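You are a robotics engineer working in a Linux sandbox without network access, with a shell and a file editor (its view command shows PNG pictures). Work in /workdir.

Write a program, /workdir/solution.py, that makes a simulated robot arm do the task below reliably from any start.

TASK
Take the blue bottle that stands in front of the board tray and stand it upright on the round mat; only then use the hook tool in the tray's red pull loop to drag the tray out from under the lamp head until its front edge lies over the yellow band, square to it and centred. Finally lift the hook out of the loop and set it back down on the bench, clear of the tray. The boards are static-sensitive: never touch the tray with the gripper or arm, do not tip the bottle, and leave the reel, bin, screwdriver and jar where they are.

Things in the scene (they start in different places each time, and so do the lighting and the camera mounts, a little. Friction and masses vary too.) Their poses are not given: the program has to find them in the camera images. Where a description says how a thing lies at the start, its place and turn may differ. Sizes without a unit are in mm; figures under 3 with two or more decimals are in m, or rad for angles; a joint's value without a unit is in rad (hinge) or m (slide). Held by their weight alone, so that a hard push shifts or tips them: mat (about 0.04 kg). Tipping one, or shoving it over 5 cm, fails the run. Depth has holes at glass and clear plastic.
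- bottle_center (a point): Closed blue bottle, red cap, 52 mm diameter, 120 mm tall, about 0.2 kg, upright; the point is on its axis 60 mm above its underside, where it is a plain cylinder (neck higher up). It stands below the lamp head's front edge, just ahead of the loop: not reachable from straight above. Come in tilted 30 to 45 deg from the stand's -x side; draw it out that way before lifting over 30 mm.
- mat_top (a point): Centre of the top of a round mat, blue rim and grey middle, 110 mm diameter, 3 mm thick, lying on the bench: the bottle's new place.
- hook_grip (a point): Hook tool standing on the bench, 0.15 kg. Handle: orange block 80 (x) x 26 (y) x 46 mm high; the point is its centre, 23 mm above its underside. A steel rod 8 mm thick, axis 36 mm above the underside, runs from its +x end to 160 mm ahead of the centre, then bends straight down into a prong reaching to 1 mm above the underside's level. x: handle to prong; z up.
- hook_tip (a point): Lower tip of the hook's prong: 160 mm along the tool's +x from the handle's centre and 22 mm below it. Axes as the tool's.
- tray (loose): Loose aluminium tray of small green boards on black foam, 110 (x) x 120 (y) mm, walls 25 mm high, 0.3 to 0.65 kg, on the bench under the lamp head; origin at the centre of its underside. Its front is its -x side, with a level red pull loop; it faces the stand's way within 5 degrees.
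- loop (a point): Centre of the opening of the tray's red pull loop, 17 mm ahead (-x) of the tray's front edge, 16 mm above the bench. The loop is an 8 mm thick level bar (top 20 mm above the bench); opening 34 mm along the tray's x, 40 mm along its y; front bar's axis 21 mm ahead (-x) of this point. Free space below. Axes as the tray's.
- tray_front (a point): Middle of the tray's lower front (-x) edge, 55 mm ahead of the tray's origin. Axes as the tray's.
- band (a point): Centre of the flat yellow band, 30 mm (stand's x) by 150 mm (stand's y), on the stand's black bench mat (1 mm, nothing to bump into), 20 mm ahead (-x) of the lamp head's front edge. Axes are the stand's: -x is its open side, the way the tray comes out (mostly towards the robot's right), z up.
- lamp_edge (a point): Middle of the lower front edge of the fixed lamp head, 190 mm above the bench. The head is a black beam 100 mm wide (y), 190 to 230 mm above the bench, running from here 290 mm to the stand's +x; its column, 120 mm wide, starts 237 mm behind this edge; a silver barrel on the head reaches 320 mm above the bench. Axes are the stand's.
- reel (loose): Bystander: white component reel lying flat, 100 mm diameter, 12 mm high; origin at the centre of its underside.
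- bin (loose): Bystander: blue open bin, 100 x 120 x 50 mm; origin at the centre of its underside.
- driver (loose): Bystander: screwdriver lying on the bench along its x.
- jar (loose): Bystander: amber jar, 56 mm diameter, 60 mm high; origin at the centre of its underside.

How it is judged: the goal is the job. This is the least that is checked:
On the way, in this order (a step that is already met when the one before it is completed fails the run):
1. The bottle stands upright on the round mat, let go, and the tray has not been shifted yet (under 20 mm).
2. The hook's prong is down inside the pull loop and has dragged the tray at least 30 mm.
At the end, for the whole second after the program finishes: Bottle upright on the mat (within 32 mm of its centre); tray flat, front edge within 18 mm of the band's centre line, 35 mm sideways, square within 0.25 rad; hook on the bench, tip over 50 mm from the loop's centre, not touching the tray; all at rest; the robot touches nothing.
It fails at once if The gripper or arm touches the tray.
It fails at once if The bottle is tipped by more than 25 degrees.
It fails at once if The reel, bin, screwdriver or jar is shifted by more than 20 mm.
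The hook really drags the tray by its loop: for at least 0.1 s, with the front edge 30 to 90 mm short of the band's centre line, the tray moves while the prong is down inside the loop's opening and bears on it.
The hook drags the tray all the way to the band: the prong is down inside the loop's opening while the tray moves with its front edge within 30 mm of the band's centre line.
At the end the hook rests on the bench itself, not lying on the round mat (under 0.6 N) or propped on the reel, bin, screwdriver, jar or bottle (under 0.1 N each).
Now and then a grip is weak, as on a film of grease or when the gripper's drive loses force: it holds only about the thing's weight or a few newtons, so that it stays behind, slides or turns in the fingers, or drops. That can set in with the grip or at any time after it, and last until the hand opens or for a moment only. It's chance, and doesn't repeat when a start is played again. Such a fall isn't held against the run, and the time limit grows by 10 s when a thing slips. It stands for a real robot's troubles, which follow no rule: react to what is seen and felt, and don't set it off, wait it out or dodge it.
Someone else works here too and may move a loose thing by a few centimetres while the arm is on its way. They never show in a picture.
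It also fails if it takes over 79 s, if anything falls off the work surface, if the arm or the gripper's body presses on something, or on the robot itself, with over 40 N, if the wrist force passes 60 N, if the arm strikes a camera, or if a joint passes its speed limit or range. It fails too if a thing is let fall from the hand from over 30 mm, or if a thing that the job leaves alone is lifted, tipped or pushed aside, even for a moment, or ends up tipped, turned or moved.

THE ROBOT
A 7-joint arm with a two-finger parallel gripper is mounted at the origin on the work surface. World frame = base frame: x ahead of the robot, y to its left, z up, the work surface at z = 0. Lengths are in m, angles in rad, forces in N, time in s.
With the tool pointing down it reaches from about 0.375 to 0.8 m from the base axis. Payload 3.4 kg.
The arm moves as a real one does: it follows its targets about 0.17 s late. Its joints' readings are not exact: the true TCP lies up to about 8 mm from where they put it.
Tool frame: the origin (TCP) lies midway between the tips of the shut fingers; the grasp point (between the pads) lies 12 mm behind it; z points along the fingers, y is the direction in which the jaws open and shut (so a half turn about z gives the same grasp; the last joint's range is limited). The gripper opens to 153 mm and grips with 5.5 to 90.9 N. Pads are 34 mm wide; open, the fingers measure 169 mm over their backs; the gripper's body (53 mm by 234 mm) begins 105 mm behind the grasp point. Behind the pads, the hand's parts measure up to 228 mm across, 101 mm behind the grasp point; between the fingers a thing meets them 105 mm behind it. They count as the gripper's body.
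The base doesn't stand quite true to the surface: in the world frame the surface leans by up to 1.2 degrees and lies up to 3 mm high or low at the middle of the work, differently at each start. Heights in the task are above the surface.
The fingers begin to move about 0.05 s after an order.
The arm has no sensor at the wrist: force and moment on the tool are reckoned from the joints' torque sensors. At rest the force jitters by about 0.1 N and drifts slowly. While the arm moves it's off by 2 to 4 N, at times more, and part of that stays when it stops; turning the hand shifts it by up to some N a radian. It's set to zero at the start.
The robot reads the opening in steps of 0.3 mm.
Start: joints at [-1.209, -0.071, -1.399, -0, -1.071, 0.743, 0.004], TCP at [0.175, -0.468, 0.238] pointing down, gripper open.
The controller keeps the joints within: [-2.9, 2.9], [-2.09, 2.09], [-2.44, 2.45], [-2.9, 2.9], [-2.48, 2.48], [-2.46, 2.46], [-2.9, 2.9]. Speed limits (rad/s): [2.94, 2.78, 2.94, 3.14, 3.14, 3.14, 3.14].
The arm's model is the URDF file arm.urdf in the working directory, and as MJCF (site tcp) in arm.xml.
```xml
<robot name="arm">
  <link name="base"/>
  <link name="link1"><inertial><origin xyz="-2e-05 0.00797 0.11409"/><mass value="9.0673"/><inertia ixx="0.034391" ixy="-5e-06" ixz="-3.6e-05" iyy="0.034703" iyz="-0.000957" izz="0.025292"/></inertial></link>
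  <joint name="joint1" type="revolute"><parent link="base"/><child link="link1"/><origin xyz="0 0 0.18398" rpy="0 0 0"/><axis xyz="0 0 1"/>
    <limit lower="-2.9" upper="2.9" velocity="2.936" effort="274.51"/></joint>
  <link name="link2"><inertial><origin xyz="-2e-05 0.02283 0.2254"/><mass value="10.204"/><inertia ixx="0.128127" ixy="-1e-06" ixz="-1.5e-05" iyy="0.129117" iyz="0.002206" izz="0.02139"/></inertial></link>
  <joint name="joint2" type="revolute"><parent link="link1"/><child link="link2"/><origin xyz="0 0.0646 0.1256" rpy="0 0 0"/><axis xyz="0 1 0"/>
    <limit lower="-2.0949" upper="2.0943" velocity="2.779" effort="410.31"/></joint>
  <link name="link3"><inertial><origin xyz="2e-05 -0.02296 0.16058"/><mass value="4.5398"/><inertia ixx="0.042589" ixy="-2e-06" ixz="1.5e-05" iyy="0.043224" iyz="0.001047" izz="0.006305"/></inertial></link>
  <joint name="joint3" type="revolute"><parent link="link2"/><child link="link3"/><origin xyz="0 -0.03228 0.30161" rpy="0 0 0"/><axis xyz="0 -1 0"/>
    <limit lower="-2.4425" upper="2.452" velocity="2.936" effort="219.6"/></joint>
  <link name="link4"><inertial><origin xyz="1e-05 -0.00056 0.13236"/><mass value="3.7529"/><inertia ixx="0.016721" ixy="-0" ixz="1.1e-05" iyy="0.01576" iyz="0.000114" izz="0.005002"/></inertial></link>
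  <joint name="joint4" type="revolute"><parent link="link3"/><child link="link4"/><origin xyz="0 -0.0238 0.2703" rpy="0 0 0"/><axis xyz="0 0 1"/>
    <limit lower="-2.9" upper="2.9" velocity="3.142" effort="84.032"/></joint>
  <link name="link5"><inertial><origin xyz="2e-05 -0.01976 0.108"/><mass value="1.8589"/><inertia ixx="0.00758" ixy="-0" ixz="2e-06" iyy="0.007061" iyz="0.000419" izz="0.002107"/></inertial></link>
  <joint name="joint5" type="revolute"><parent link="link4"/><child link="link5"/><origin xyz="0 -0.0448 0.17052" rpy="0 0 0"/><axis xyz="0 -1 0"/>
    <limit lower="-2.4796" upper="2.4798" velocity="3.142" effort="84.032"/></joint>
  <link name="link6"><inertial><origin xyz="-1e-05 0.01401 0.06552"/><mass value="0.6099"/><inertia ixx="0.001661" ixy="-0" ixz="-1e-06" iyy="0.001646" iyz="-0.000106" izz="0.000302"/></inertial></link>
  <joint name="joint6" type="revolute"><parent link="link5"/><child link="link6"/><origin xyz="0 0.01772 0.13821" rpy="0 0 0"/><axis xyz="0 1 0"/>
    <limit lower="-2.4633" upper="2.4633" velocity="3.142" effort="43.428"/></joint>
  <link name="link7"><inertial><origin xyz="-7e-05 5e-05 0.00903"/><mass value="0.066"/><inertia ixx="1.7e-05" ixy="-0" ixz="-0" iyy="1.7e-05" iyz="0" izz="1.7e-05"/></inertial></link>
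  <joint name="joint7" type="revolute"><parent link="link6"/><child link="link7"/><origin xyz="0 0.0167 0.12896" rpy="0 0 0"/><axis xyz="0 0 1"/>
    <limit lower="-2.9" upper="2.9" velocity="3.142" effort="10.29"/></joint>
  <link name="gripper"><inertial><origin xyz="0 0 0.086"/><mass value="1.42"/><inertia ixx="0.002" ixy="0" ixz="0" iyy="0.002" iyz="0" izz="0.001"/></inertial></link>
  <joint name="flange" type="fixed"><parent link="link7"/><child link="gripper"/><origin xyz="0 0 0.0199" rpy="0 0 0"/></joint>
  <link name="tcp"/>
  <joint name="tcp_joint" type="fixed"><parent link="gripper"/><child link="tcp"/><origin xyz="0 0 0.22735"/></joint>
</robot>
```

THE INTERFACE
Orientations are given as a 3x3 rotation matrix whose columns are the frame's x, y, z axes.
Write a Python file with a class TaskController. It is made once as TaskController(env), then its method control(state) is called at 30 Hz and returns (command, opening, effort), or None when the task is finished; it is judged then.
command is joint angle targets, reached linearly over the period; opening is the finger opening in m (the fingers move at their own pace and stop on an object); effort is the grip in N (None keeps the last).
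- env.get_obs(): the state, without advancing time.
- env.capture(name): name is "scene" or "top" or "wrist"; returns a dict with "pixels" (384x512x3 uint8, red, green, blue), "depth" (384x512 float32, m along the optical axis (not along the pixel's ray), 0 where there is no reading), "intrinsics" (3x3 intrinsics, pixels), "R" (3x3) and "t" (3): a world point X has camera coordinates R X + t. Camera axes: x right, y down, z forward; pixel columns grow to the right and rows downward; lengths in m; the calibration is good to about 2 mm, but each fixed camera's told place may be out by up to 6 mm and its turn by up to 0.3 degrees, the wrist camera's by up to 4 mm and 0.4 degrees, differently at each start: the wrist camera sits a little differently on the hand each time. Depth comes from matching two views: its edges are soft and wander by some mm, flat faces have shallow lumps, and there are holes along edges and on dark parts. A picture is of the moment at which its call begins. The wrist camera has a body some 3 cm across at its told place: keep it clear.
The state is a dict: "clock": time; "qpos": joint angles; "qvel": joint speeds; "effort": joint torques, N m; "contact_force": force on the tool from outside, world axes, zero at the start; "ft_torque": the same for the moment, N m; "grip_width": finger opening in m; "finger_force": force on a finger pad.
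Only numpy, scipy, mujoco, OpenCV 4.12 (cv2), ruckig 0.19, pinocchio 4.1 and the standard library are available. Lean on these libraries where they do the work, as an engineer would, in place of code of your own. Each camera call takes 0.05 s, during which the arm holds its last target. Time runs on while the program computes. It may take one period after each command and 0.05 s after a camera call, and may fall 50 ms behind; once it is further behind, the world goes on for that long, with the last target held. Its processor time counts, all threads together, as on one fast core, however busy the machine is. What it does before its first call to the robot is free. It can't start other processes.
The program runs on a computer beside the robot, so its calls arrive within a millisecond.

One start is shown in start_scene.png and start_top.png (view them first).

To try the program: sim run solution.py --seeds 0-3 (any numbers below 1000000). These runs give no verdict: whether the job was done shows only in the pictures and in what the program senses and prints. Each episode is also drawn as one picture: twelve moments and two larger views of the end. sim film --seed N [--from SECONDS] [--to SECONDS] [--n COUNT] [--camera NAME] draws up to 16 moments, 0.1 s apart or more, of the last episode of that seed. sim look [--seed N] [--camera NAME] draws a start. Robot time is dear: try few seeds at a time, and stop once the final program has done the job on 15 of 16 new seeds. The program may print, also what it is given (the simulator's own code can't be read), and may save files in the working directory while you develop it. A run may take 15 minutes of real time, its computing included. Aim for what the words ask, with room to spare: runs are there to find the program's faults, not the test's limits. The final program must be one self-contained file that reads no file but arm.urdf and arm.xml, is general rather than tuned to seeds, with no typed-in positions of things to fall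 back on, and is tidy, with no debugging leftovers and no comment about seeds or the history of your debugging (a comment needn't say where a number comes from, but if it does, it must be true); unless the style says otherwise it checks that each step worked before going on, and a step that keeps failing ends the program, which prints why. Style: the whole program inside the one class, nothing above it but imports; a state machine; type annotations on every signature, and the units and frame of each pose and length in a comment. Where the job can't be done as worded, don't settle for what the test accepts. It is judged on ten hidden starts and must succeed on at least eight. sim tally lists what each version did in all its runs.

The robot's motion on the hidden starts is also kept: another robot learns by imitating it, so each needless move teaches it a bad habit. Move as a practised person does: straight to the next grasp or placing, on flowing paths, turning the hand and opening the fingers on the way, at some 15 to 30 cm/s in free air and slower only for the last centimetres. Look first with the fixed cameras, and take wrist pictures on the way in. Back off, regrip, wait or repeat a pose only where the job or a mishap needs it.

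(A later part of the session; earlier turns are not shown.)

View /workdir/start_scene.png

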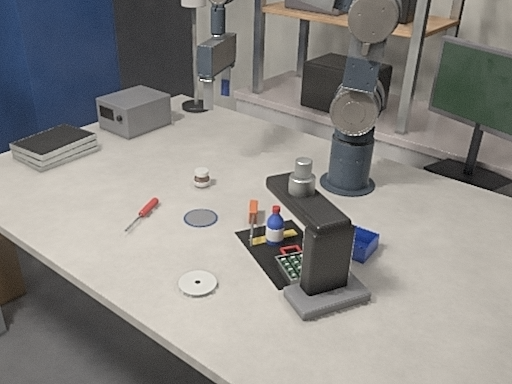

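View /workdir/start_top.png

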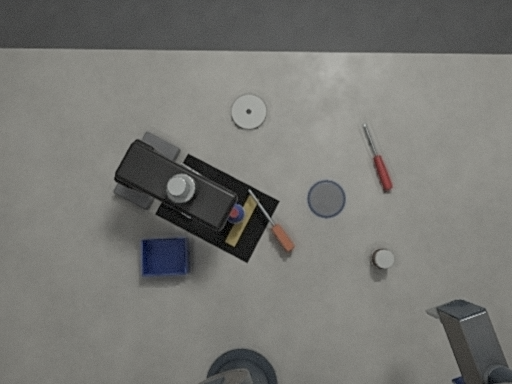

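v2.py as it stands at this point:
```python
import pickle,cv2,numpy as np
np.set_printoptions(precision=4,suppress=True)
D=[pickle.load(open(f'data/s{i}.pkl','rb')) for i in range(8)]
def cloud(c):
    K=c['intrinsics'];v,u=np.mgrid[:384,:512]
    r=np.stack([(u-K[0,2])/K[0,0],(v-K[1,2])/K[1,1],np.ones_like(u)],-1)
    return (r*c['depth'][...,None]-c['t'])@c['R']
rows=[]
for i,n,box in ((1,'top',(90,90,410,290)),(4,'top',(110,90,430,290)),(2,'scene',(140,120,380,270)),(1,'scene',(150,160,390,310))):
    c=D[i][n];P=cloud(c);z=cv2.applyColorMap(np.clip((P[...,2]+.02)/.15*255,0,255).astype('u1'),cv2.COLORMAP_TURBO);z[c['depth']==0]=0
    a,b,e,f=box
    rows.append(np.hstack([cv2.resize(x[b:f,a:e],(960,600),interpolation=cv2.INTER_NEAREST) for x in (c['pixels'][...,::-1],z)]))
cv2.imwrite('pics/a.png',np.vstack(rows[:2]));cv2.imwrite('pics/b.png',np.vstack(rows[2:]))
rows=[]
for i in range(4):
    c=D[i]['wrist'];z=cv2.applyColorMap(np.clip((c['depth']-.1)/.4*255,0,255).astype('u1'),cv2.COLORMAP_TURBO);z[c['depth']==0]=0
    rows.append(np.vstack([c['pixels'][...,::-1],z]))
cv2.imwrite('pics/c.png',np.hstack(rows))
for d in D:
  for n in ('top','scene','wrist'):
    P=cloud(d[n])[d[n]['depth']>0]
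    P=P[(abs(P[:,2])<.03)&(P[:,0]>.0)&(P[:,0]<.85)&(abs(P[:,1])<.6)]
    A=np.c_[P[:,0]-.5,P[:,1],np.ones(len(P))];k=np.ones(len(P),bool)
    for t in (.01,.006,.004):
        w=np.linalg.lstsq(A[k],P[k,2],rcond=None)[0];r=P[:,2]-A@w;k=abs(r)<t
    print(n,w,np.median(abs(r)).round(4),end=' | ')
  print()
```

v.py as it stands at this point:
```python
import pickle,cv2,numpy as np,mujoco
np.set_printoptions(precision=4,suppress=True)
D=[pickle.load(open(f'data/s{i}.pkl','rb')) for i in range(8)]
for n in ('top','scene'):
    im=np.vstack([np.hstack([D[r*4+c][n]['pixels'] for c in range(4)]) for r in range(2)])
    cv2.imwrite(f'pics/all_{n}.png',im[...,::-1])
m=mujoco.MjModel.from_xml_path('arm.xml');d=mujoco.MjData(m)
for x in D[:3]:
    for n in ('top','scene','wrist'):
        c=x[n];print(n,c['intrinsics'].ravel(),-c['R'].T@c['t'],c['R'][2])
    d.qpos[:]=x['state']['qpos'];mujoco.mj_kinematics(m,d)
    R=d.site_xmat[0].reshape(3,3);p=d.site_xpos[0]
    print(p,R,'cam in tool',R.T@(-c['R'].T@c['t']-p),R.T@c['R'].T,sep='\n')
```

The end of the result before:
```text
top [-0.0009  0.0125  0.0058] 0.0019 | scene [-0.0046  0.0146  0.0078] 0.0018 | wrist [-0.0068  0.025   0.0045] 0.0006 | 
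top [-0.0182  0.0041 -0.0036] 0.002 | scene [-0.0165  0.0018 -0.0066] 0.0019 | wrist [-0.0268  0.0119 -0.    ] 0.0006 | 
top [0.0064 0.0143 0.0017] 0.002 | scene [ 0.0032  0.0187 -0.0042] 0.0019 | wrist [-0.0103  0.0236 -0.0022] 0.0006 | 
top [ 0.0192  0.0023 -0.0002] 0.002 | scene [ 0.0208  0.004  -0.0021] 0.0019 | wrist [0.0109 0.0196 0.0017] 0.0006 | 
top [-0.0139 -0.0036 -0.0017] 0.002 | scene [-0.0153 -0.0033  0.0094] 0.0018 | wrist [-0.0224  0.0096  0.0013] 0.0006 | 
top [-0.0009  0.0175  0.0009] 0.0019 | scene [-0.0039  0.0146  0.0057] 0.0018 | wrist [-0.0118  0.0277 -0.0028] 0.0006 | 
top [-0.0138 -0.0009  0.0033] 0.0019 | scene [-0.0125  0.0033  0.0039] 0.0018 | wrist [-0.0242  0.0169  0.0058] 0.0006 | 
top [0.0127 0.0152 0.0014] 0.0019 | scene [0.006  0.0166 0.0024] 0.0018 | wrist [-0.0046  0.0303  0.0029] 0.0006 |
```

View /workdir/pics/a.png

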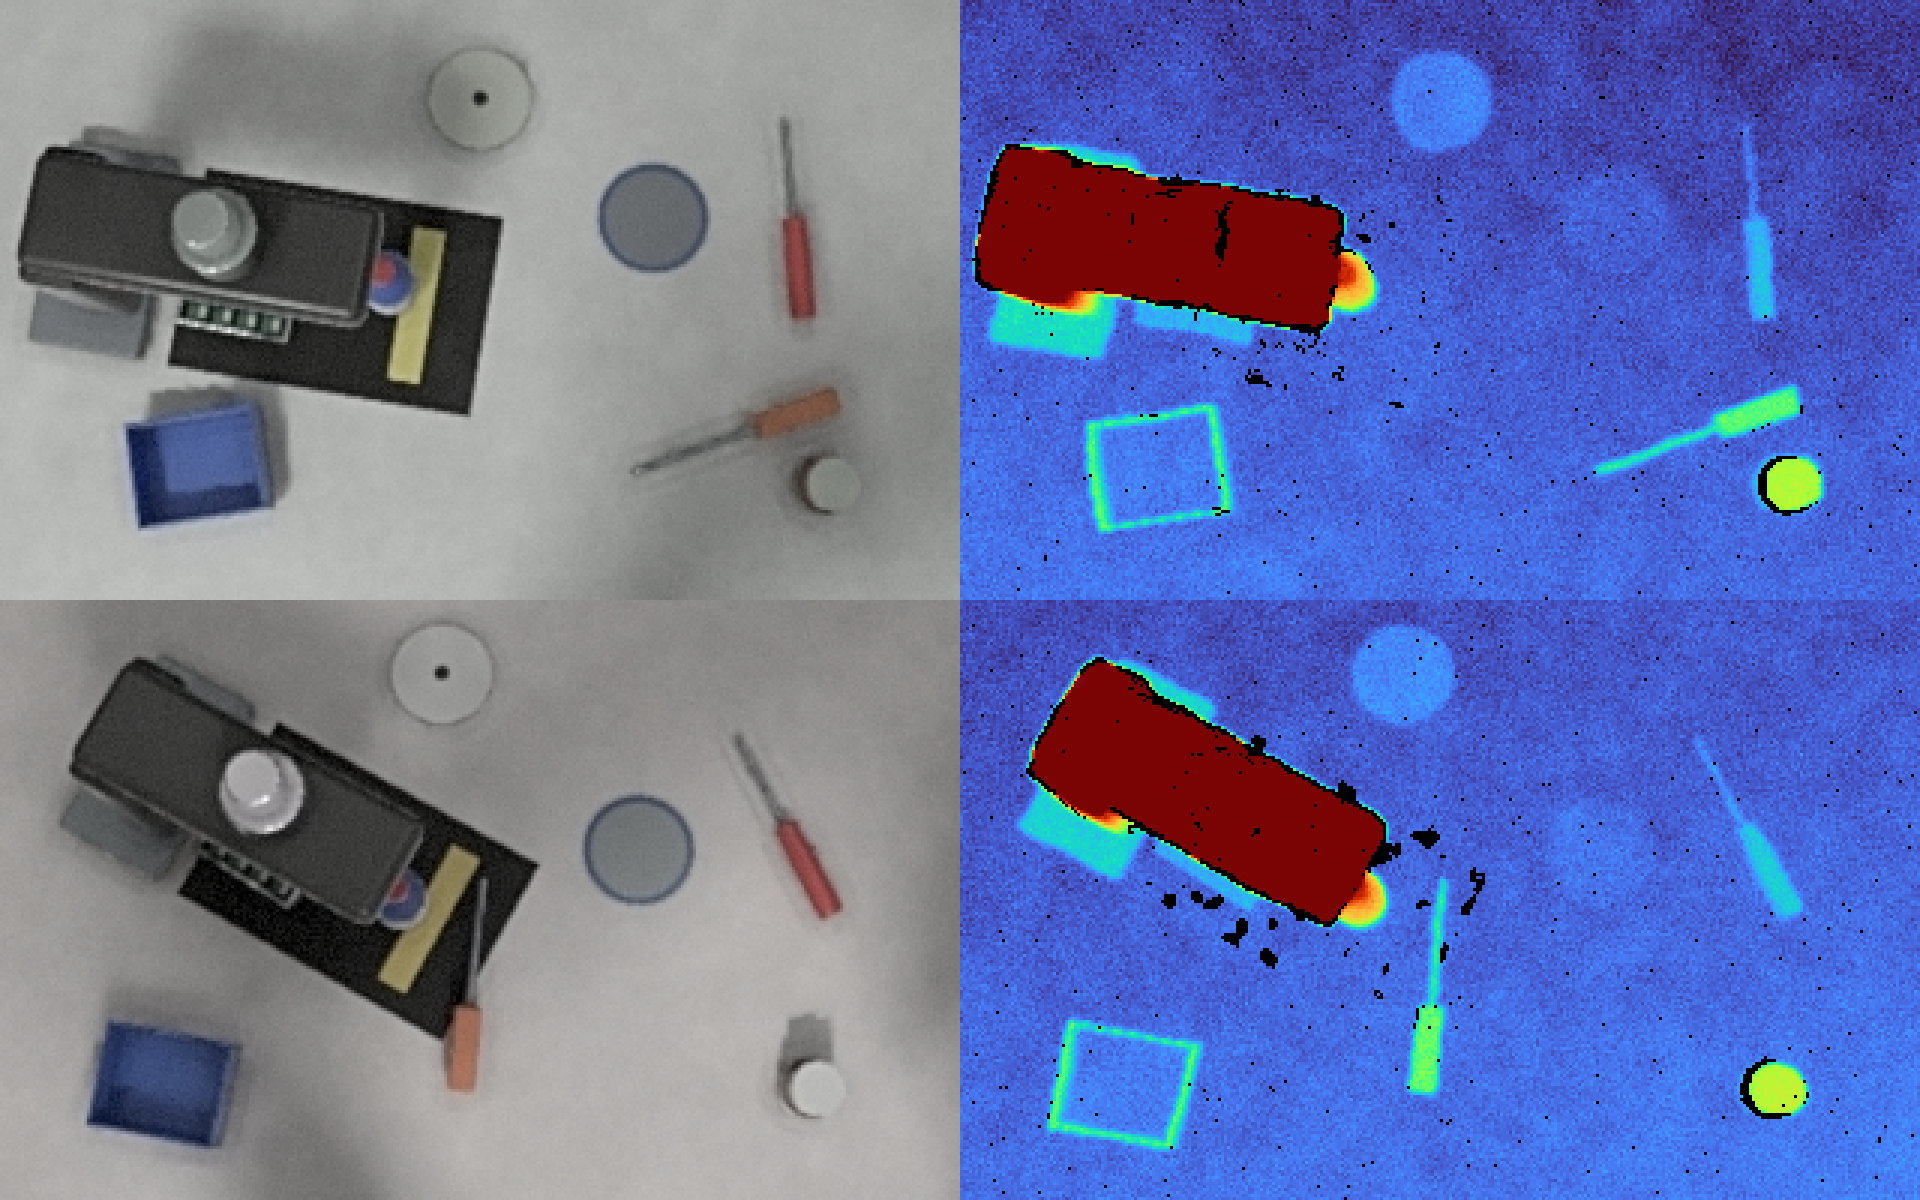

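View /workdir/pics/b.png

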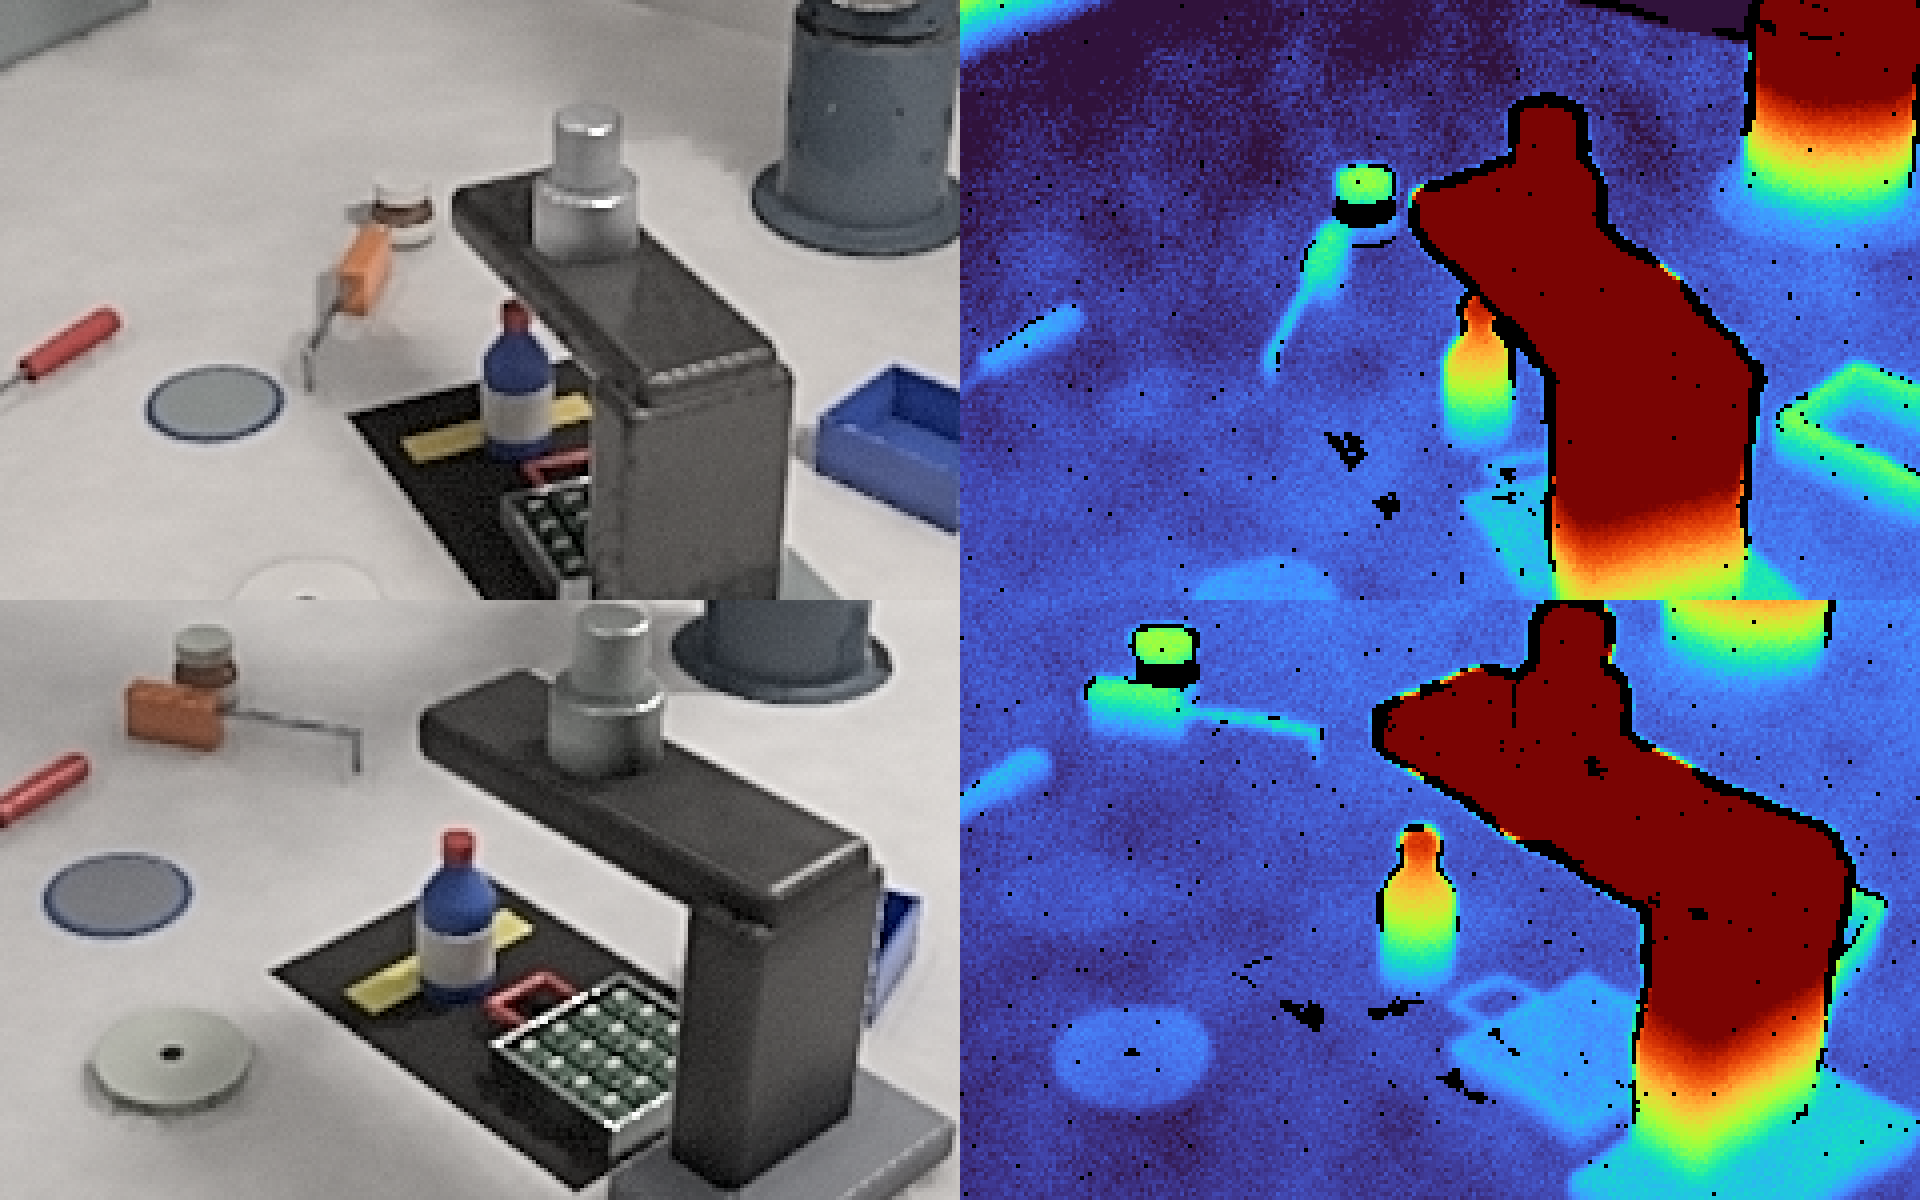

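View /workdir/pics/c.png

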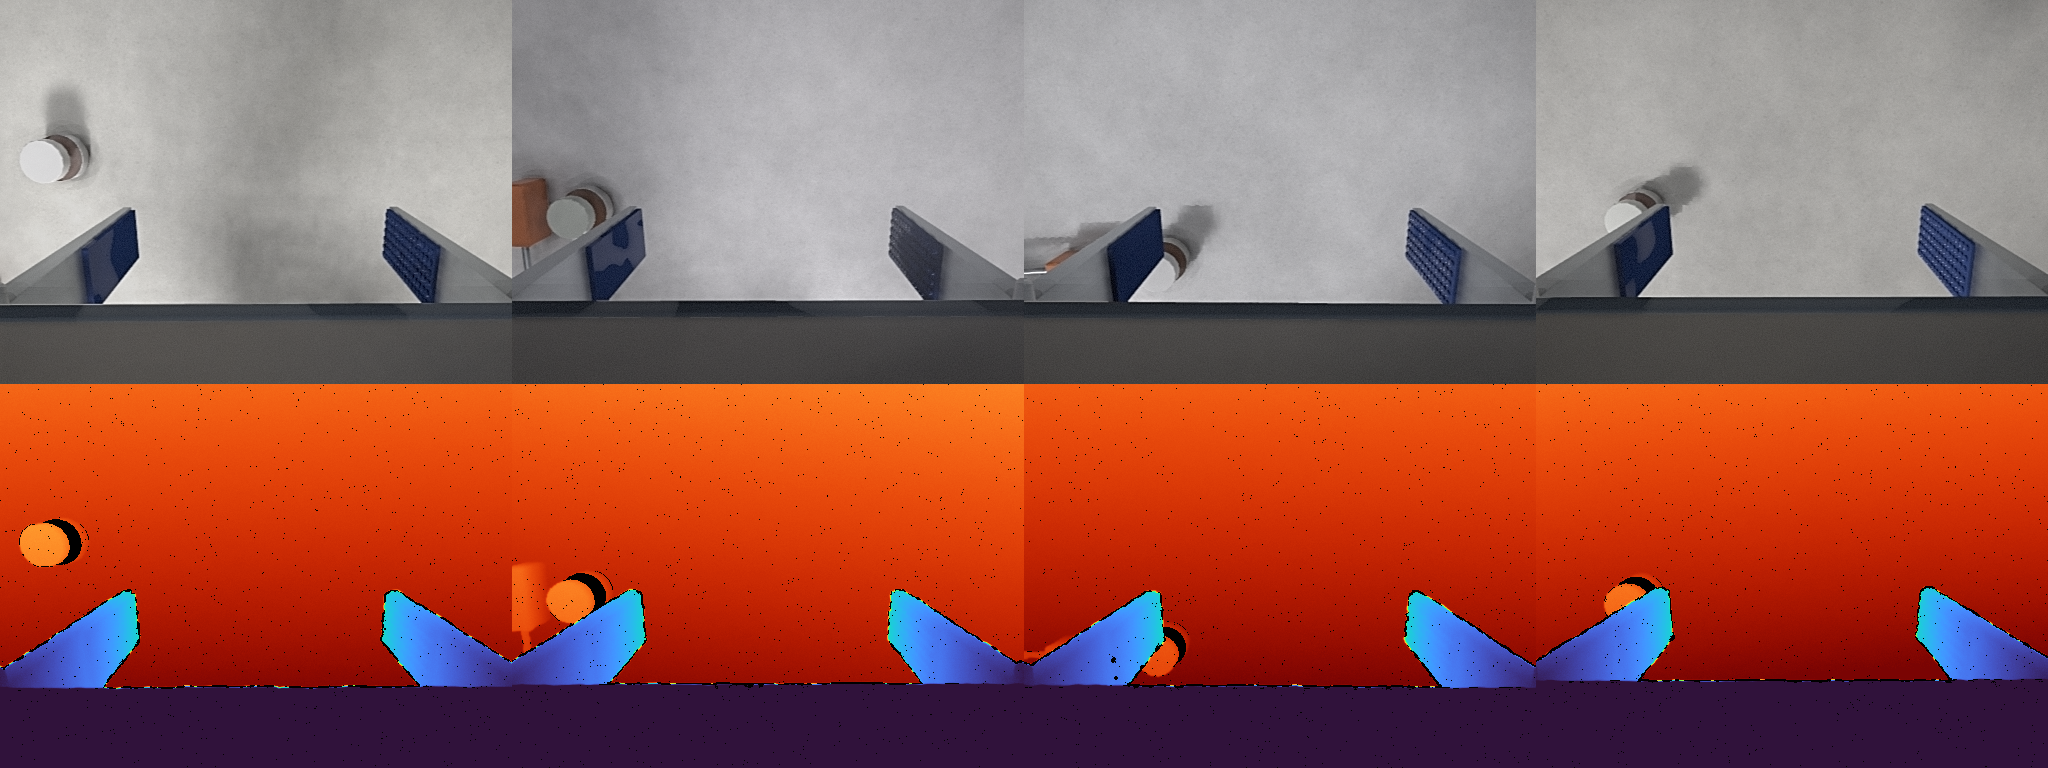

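```bash
cd /workdir; cat > v3.py <<'E'
exec(open('v2.py').read().split('rows=[]')[0])
import mujoco
m=mujoco.MjModel.from_xml_path('arm.xml');d=mujoco.MjData(m)
for x in D:
    d.qpos[:]=x['state']['qpos'];mujoco.mj_kinematics(m,d)
    R=d.site_xmat[0].reshape(3,3);p=d.site_xpos[0]
    c=x['wrist'];P=(cloud(c)-p)@R*1000;ok=c['depth']>0
    hsv=cv2.cvtColor(c['pixels'],cv2.COLOR_RGB2HSV)
    out=[]
    for s in (1,-1):
        F=P[ok&(P[...,2]<10)&(P[...,2]>-45)&(P[...,1]*s>60)]
        face=F[(abs(F[:,0])<10)&(F[:,2]<-10)]
        out+=[np.median(face[:,1]),*np.percentile(F[:,0],[2,98]),np.percentile(F[:,2],99)]
    B=P[ok&(P[...,2]<-125)&(abs(P[...,1])<50)]
    w=np.linalg.lstsq(np.c_[B[:,1],B[:,2]+140,np.ones(len(B))],B[:,0],rcond=None)[0]
    print(np.round(out,1),w, P[306,256], P[330,256])
im=np.full((700,1400,3),255,'u1')
Q=P[ok&(P[...,2]<20)]
for q in Q: 
    im[int(q[2]*3+600),int(q[1]*3+450)]=0; im[int(q[2]*3+600),int(q[0]*3+1150)]=0
cv2.imwrite('pics/a.png',im)
for x in D:
    c=x['top'];P=cloud(c);hsv=cv2.cvtColor(c['pixels'],cv2.COLOR_RGB2HSV);ok=c['depth']>0
    print('--')
    for nm,lo,hi in (('red',170,185),('or',5,18),('ye',19,36),('bl',100,130)):
        h=hsv[...,0].astype(int);k=((h-lo)%180<=hi-lo)&(hsv[...,1]>70)&(hsv[...,2]>50)&ok
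        n,l,s,_=cv2.connectedComponentsWithStats(k.astype('u1'))
        for i in range(1,n):
            if s[i,4]>40: print(nm,s[i,4],np.median(P[l==i],0).round(3),np.percentile(hsv[l==i],[10,50,90],axis=0).T.astype(int).tolist())
E
python3 v3.py
```

View /workdir/pics/a.png

```text
[ 76.3 -15.4  20.4   0.8 -77.3 -15.5  17.3   0.8] [  0.0026   0.01   -25.2256] [ -25.4164    0.6637 -126.8005] [ -24.6706    0.5629 -135.5846]
[ 80.  -16.1  21.6   4.6 -73.2 -16.5  18.5   3. ] [  0.0023   0.0106 -25.98  ] [ -26.2231    0.6417 -128.0916] [ -25.8359    0.5357 -137.2289]
[ 76.1 -15.2  17.7   3.5 -76.4 -15.   17.1   5.5] [ -0.0025   0.007  -24.7609] [ -25.4222    0.6309 -126.7843] [ -24.118     0.5406 -134.7933]
[ 76.9 -18.   15.   -1.9 -75.7 -18.   14.9   1.9] [  0.0009   0.0104 -27.9159] [ -26.857     0.6131 -129.1331] [ -28.0003    0.4801 -140.2913]
[ 76.6 -18.4  14.1   1.2 -75.8 -19.1  12.9   5.5] [  0.0038   0.007  -28.6789] [ -28.11      0.5734 -131.1213] [ -28.5545    0.4567 -141.0535]
[ 76.2 -20.8  10.7   0.9 -77.  -20.4  11.5   3.9] [ -0.0028   0.0047 -30.3884] [ -30.5288    0.5569 -134.998 ] [ -30.0716    0.462  -143.1849]
[ 75.9 -17.5  16.4   4.3 -77.2 -17.7  16.6   4.1] [  0.0021   0.0114 -27.4074] [ -27.6076    0.6291 -130.2529] [ -27.9136    0.5133 -140.0976]
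[ 78.1 -17.3  18.4   3.  -74.7 -17.9  15.1   4.2] [  0.0048   0.0117 -27.666 ] [ -27.2667    0.6462 -129.7899] [ -27.1625    0.5369 -139.1167]
--
red 305 [ 0.652 -0.319  0.022] [[0, 1, 2], [83, 110, 128], [103, 134, 164]]
red 51 [0.537 0.099 0.126] [[0, 175, 179], [81, 104, 125], [103, 137, 148]]
or 254 [ 0.488 -0.203  0.046] [[10, 11, 11], [81, 102, 115], [141, 163, 170]]
ye 489 [0.539 0.071 0.008] [[26, 26, 27], [73, 88, 102], [84, 127, 181]]
bl 125 [0.526 0.093 0.092] [[112, 113, 122], [78, 97, 115], [75, 101, 126]]
bl 1525 [0.41  0.258 0.015] [[113, 113, 114], [91, 105, 151], [65, 136, 155]]
--
red 280 [ 0.587 -0.318  0.015] [[0, 1, 2], [84, 125, 132], [103, 120, 140]]
red 41 [0.576 0.074 0.118] [[0, 174, 178], [74, 99, 118], [105, 126, 132]]
or 249 [ 0.447 -0.306  0.041] [[9, 9, 10], [81, 106, 118], [103, 116, 124]]
ye 380 [ 0.55   0.052 -0.003] [[28, 28, 28], [74, 87, 96], [111, 166, 180]]
bl 93 [0.566 0.064 0.08 ] [[112, 113, 119], [76, 103, 122], [88, 124, 140]]
bl 1525 [0.41  0.264 0.004] [[112, 113, 113], [95, 127, 167], [77, 130, 156]]
--
red 264 [ 0.612 -0.384  0.018] [[0, 0, 1], [84, 104, 123], [75, 95, 125]]
or 296 [ 0.393 -0.259  0.04 ] [[9, 10, 10], [78, 108, 125], [94, 120, 125]]
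ye 438 [ 0.482 -0.047  0.003] [[23, 23, 24], [74, 91, 104], [68, 86, 132]]
bl 1228 [0.354 0.235 0.009] [[113, 114, 114], [99, 129, 145], [63, 100, 113]]
bl 52 [ 0.11  -0.489  0.265] [[112, 113, 113], [76, 85, 98], [56, 68, 74]]
--
red 306 [ 0.593 -0.411  0.022] [[0, 1, 2], [85, 115, 122], [96, 121, 143]]
or 258 [ 0.517 -0.068  0.045] [[10, 10, 11], [81, 103, 117], [123, 155, 165]]
ye 514 [0.582 0.085 0.003] [[22, 22, 23], [76, 92, 107], [80, 107, 174]]
bl 68 [0.591 0.098 0.087] [[113, 114, 116], [73, 83, 95], [58, 69, 80]]
bl 1407 [0.345 0.297 0.003] [[112, 113, 113], [100, 124, 161], [61, 103, 128]]
bl 93 [ 0.106 -0.49   0.278] [[111, 112, 113], [80, 101, 118], [65, 77, 85]]
--
red 284 [ 0.6   -0.377  0.02 ] [[0, 0, 1], [87, 121, 128], [110, 130, 153]]
or 259 [ 0.424 -0.047  0.043] [[8, 9, 9], [81, 106, 118], [113, 157, 167]]
ye 527 [ 0.546 -0.015 -0.001] [[23, 23, 24], [75, 92, 103], [89, 138, 150]]
bl 66 [0.551 0.007 0.082] [[113, 115, 119], [75, 87, 99], [77, 86, 96]]
bl 1469 [0.386 0.245 0.005] [[112, 112, 113], [109, 131, 155], [71, 96, 120]]
--
red 276 [ 0.639 -0.375  0.015] [[1, 1, 2], [83, 108, 130], [84, 103, 135]]
or 270 [ 0.448 -0.13   0.043] [[9, 9, 9], [82, 109, 126], [104, 128, 136]]
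ye 435 [ 0.526 -0.035  0.001] [[23, 23, 24], [74, 90, 104], [74, 115, 141]]
bl 54 [ 0.5   -0.008  0.085] [[113, 116, 123], [75, 85, 100], [63, 85, 103]]
bl 1467 [0.346 0.267 0.011] [[113, 113, 114], [86, 105, 134], [61, 118, 135]]
--
red 244 [ 0.605 -0.348  0.025] [[0, 1, 1], [78, 98, 105], [92, 105, 117]]
red 47 [0.483 0.163 0.122] [[170, 177, 179], [85, 105, 122], [95, 103, 110]]
or 223 [ 0.359 -0.309  0.05 ] [[10, 10, 10], [75, 90, 100], [136, 156, 160]]
ye 494 [0.455 0.138 0.005] [[24, 25, 25], [73, 88, 98], [85, 132, 149]]
bl 110 [0.475 0.151 0.085] [[113, 114, 119], [76, 91, 109], [72, 91, 108]]
bl 1489 [0.322 0.307 0.012] [[113, 113, 114], [104, 126, 155], [63, 104, 125]]
--
red 290 [ 0.635 -0.334  0.02 ] [[0, 1, 1], [84, 124, 132], [104, 124, 143]]
or 270 [ 0.467 -0.16   0.042] [[10, 10, 10], [82, 104, 119], [112, 147, 156]]
ye 491 [0.519 0.007 0.003] [[24, 25, 25], [75, 90, 102], [80, 113, 162]]
bl 84 [0.531 0.021 0.086] [[114, 115, 123], [76, 89, 100], [68, 80, 115]]
bl 1537 [0.382 0.229 0.009] [[113, 114, 114], [98, 132, 169], [65, 99, 125]]
```

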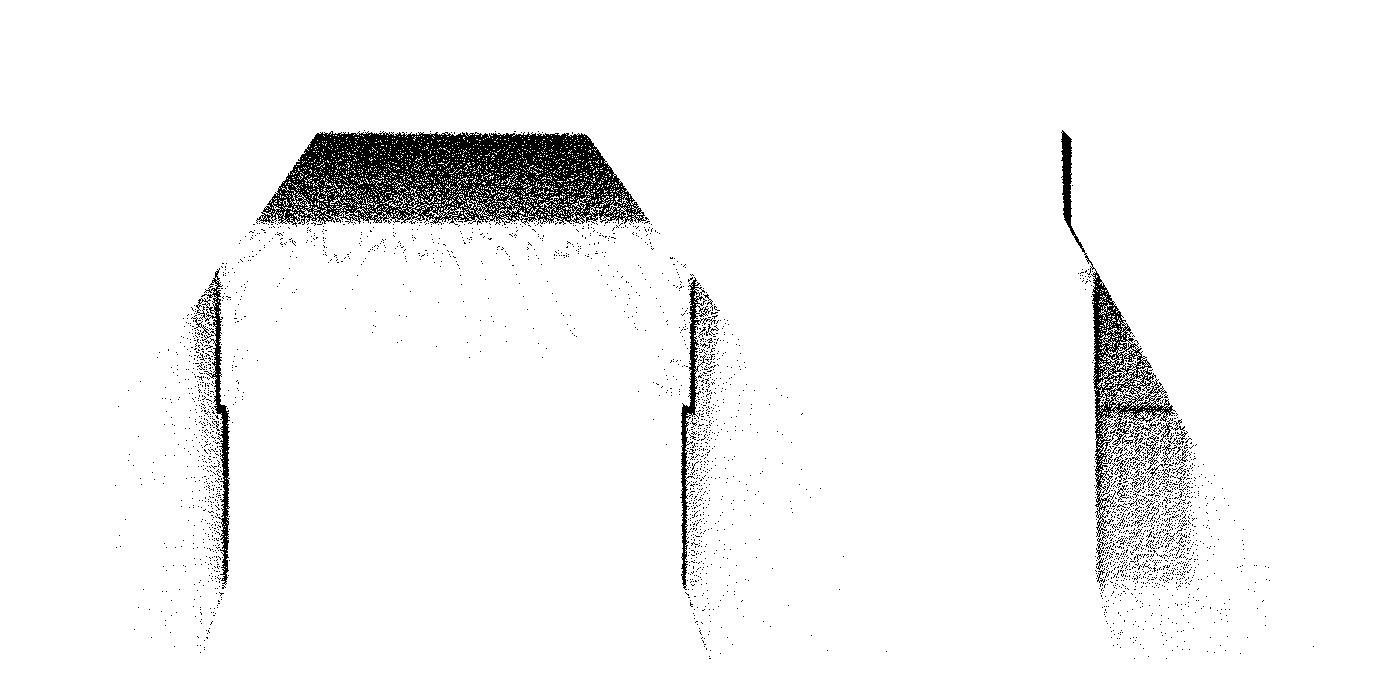

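```bash
cd /workdir; cat > solution.py <<'E'
from __future__ import annotations

from collections import Counter
from collections.abc import Callable, Generator
from enum import Enum, auto
from itertools import product
from typing import Any, NamedTuple

import cv2
import mujoco
import numpy as np
from scipy.optimize import least_squares
from scipy.spatial.transform import Rotation


class TaskController:
    """Stands the bottle on the mat, drags the tray to the band with the hook, puts the hook down.

    Units are m, rad, s and N throughout. Frames:
      world   the robot's base frame.
      bench   the world frame levelled to the bench top. All is in this frame unless stated.
      stand   origin at the band's centre, +x under the lamp, z up.
      tool    the gripper's axes, with the origin moved from the TCP to the grasp point.
    A "place" is (x, y, yaw) of a thing on the bench.
    A "pose" is (x, y, z, yaw, tilt) of the hand: the grasp point, the heading of the side that
    carries the camera, and the lean of the fingers from straight down towards that heading.

    Each state is a generator that yields once a control period and returns the next state.
    """

    class State(Enum):
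        SURVEY = auto()
        TAKE_BOTTLE = auto()
        PLACE_BOTTLE = auto()
        RESCUE_BOTTLE = auto()
        TAKE_HOOK = auto()
        ENGAGE_LOOP = auto()
        DRAG_TRAY = auto()
        STOW_HOOK = auto()
        RESCUE_HOOK = auto()
        INSPECT = auto()
        DONE = auto()
        FAILED = auto()

    class Mishap(Exception):
        """A step went wrong; args are the reason and the state that deals with it."""

    class View(NamedTuple):
        xyz: np.ndarray  # per pixel: bench x, y and height above the bench, m
        tool: np.ndarray | None  # per pixel: tool frame, m (wrist camera only)
        valid: np.ndarray  # per pixel: has depth and is not part of the hand
        hsv: np.ndarray  # per pixel: OpenCV hue, saturation, value
        eye: np.ndarray  # the camera's centre, as xyz, m

    class Grip(NamedTuple):
        side: int  # +1: the wrist camera is on the prong's side, -1: on the other
        tilt: float  # the hand's tilt at which the hook is level, rad
        along: float  # grasp point ahead of the handle's centre, hook's x, m
        up: float  # grasp point above the handle's underside, m

    # Things, m.
    BOTTLE_RADIUS, BOTTLE_HEIGHT, CAP_RADIUS = 0.026, 0.120, 0.015
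    MAT_RADIUS, MAT_HEIGHT = 0.055, 0.003
    HANDLE_HALF = np.array([0.040, 0.013, 0.023])  # hook's axes
    PRONG_AHEAD, ROD_RADIUS = 0.160, 0.004  # from the handle's centre along the hook's x
    LOOP_AHEAD = 0.017  # loop's centre ahead of the tray's front; also half its opening in x
    LOOP_BARS = (0.021, 0.024)  # axes of the front and side bars from the loop's centre
    LOOP_SEEN_AT = 0.018  # height of the bars' upper half
    LAMP_EDGE = 0.020  # stand x
    # Centre and half size of the lamp's head and of a box round its barrel, stand frame.
    LAMP_BOXES = np.array([[[0.165, 0, 0.210], [0.145, 0.050, 0.020]],
                           [[0.165, 0, 0.275], [0.060, 0.040, 0.045]]])

    # Hand, tool frame, m.
    TCP_AHEAD = 0.012
    PAD_HALF_WIDTH, FINGER_THICKNESS = 0.017, 0.008
    BODY_BOX = np.array([[0, 0, -0.158], [0.0265, 0.117, 0.057]])  # centre, half size
    CAMERA_RADIUS = 0.022

    # Grasps and carrying heights above the bench: m, rad, N.
    BOTTLE_GRASP_HEIGHT, BOTTLE_TILT, BOTTLE_OPENING, BOTTLE_FORCE = 0.060, 0.68, 0.090, 45.0
    HOOK_GRASP_HEIGHT, HOOK_FORCE = 0.033, 70.0
    BOTTLE_LIFT, HOOK_LIFT, DRAG_LIFT, OVERHEAD = 0.024, 0.037, 0.005, 0.014

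    # Motion.
    FAST, CARRY, SLOW, GENTLE = 0.28, 0.22, 0.10, 0.06  # m/s
    TURN_SPEED = 1.5  # rad/s
    SUBSTEP, SMOOTHING, ARM_LAG, LOOK_EVERY = 1 / 60, 0.4, 0.17, 0.3  # s
    FORCE_LIMIT = 28.0  # N
    MAX_MISHAPS = 4  # in any one state

    # Height map of the bench: corner (x, y) and cell size in m, shape in cells.
    MAP_CORNER, MAP_CELL, MAP_SHAPE = np.array([-0.1, -0.7]), 0.005, (220, 260)

    # Lowest hue, highest hue, least saturation, on OpenCV's scales.
    COLOURS = {"red": (-10, 4, 65), "orange": (5, 17, 65),
               "yellow": (18, 38, 55), "blue": (100, 130, 45)}

    def __init__(self, env: Any) -> None:
        self.env = env
        self.model = mujoco.MjModel.from_xml_path("arm.xml")
        self.data = mujoco.MjData(self.model)
        self.tcp = self.model.site("tcp").id
        self.weights = np.hanning(round(self.SMOOTHING / self.SUBSTEP) + 2)[1:-1]
        self.weights /= self.weights.sum()

        self.bench_axes, self.bench_origin = np.eye(3), np.zeros(3)  # world frame, m
        self.floor = np.zeros(3)  # the bench as the hand meets it: z = floor . (x, y, 1), m
        self.wrist_eye = np.zeros(3)  # the wrist camera's centre, tool frame, m
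        self.wrist_shift = np.zeros(3)  # correction to its told place, tool frame, m
        self.shift = {"top": np.zeros(2), "scene": np.zeros(2)}  # the same in bench x, y, m
        self.clutter = np.zeros(self.MAP_SHAPE, np.float32)  # heights of the bystanders, m
        self.band = self.band_from_top = self.hook = self.loop = None  # places
        self.loop_from_scene = None  # place, as the scene camera last saw it
        self.bottle = self.mat = None  # bench x, y, m
        self.cap_at_grasp = self.cap = None  # top of the held bottle, tool frame, m
        self.grip = self.grip_at_grasp = None  # the grip in use; as first seen by the camera
        self.tray_home = False

        self.obs = env.get_obs()
        self.posture = np.array(self.obs["qpos"])  # rad
        self.joints = self.posture.copy()  # last targets, rad
        self.opening, self.force = float(self.obs["grip_width"]), self.BOTTLE_FORCE  # m, N
        self.route = []  # legs still to go: (pose or function giving it, speed in m/s)
        self.trail = None  # recent poses along the route; their weighted mean is the target
        self.owed = 0  # substeps lost to camera calls and not yet made up
        self.next_look = 0.0  # s
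        self._halt()
        self.mishaps = Counter()
        self._enter(self.State.SURVEY)

    # ---------------------------------------------------------------- state machine

    def control(self, state: dict[str, Any]) -> tuple[np.ndarray, float, float] | None:
        self.obs = state
        while self.state not in (self.State.DONE, self.State.FAILED):
            try:
                next(self.step)
                return self._advance(), self.opening, self.force
            except StopIteration as finished:
                self._enter(finished.value)
            except self.Mishap as mishap:
                reason, remedy = mishap.args
                self.mishaps[self.state] += 1
                if self.mishaps[self.state] > self.MAX_MISHAPS:
                    reason, remedy = f"{reason}; this step keeps failing", self.State.FAILED
                print(f"{state['clock']:.1f} s, {self.state.name}: {reason} -> {remedy.name}")
                self._halt()
                self._enter(remedy)
        return None

    def _enter(self, state: State) -> None:
        steps = {self.State.SURVEY: self._survey,
                 self.State.TAKE_BOTTLE: self._take_bottle,
                 self.State.PLACE_BOTTLE: self._place_bottle,
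                 self.State.RESCUE_BOTTLE: self._rescue_bottle,
                 self.State.TAKE_HOOK: self._take_hook,
                 self.State.ENGAGE_LOOP: self._engage_loop,
                 self.State.DRAG_TRAY: self._drag_tray,
                 self.State.STOW_HOOK: self._stow_hook,
                 self.State.RESCUE_HOOK: self._rescue_hook,
                 self.State.INSPECT: self._inspect}
        self.state = state
        self.step = steps[state]() if state in steps else None

    def _require(self, holds: bool, reason: str, remedy: State) -> None:
        if not holds:
            raise self.Mishap(reason, remedy)

    def _survey(self) -> Generator[None, None, State]:
        """Finds the bench and the things on it with the fixed cameras."""
        shot = self.env.capture("top")
        self._level_bench(shot)
        top, scene = self._view("top", shot), self._look("scene")
        self.band = self.band_from_top = self._find_band(top)
        self._require(self.band is not None, "the band is not seen", self.state)
        self.mat = self._find_mat(top)
        self._require(self.mat is not None, "the round mat is not seen", self.state)
        if (mat := self._find_mat(scene)) is not None:
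            self.shift["scene"] += self.mat - mat
        self.hook = self._find_hook(top)
        self._require(self.hook is not None, "the hook is not seen", self.state)
        for view in (scene, top):
            self.bottle = self._find_bottle(view, self._from(self.band, (self.LAMP_EDGE, 0)))
            if self.bottle is not None:
                break
        self._require(self.bottle is not None, "the bottle is not seen", self.state)
        self._map_clutter(top)
        self._calibrate_wrist()
        self._halt()
        yield
        return self.State.TAKE_BOTTLE

    def _take_bottle(self) -> Generator[None, None, State]:
        """Comes in tilted from the stand's open side, steering by the wrist camera."""
        def grasp(back: float = 0.0) -> np.ndarray:
            pose = self._pose(self.bottle, self.BOTTLE_GRASP_HEIGHT, self.band[2], self.BOTTLE_TILT)
            return self._backed(pose, back)

        def watch() -> None:
            view = self._look("wrist")
            self._track_band(view)
            if (seen := self._find_bottle(view, self.bottle)) is not None:
                moved, self.bottle = self._apart(seen, self.bottle), seen
                self._require(moved < 0.012 or len(self.route) > 1, "the bottle moved", self.state)

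        self.opening, self.force = self.BOTTLE_OPENING, self.BOTTLE_FORCE
        legs = [(lambda: grasp(0.14), self.FAST), (lambda: grasp(0.075), self.CARRY),
                (grasp, self.SLOW)]
        away = self._apart(self.trail[-1], self.bottle)
        yield from self._follow(legs[2 if away < 0.015 else 1 if away < 0.1 else 0:], watch)
        yield from self._close(2 * self.BOTTLE_RADIUS, self.State.RESCUE_BOTTLE)
        self.cap_at_grasp = self.cap = self._find_cap(self._look("wrist"))
        self._require(self.cap is not None, "no bottle in the hand", self.State.RESCUE_BOTTLE)
        return self.State.PLACE_BOTTLE

    def _place_bottle(self) -> Generator[None, None, State]:
        """Draws the bottle out low, which uncovers the loop, and stands it on the mat."""
        def watch() -> None:
            view = self._look("wrist")
            self.cap = self._find_cap(view)
            held = self.cap is not None and self._holds(2 * self.BOTTLE_RADIUS)
            self._require(held and np.linalg.norm(self.cap - self.cap_at_grasp) < 0.005,
                          "the bottle slipped", self.State.RESCUE_BOTTLE)
            if (loop := self._find_loop(view, whole=True)) is not None:
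                self.loop = loop

        def track_mat() -> None:
            if (mat := self._find_mat(self._look("scene"))) is not None:
                self.mat = mat if self._apart(mat, self.mat) > 0.005 else self.mat

        heights = self._heights(self.BOTTLE_RADIUS + 0.012, "hook")
        x, y = self._into(self.band, self.bottle)  # stand frame
        out = self._from(self.band, (min(x, self.LAMP_EDGE - self.BOTTLE_RADIUS - 0.02), y))
        way = np.linspace(self.bottle, out, 20)
        free = np.cumprod(self._height_at(heights, way) < self.BOTTLE_LIFT / 2).sum()
        out = way[max(free - 1, 0)]
        lift = self._height_at(heights, np.linspace(out, self.mat, 50)).max() + self.OVERHEAD
        lift = max(lift, self.BOTTLE_LIFT)
        yield from self._follow([(self._bottle_pose(self.bottle, 0.018), self.SLOW),
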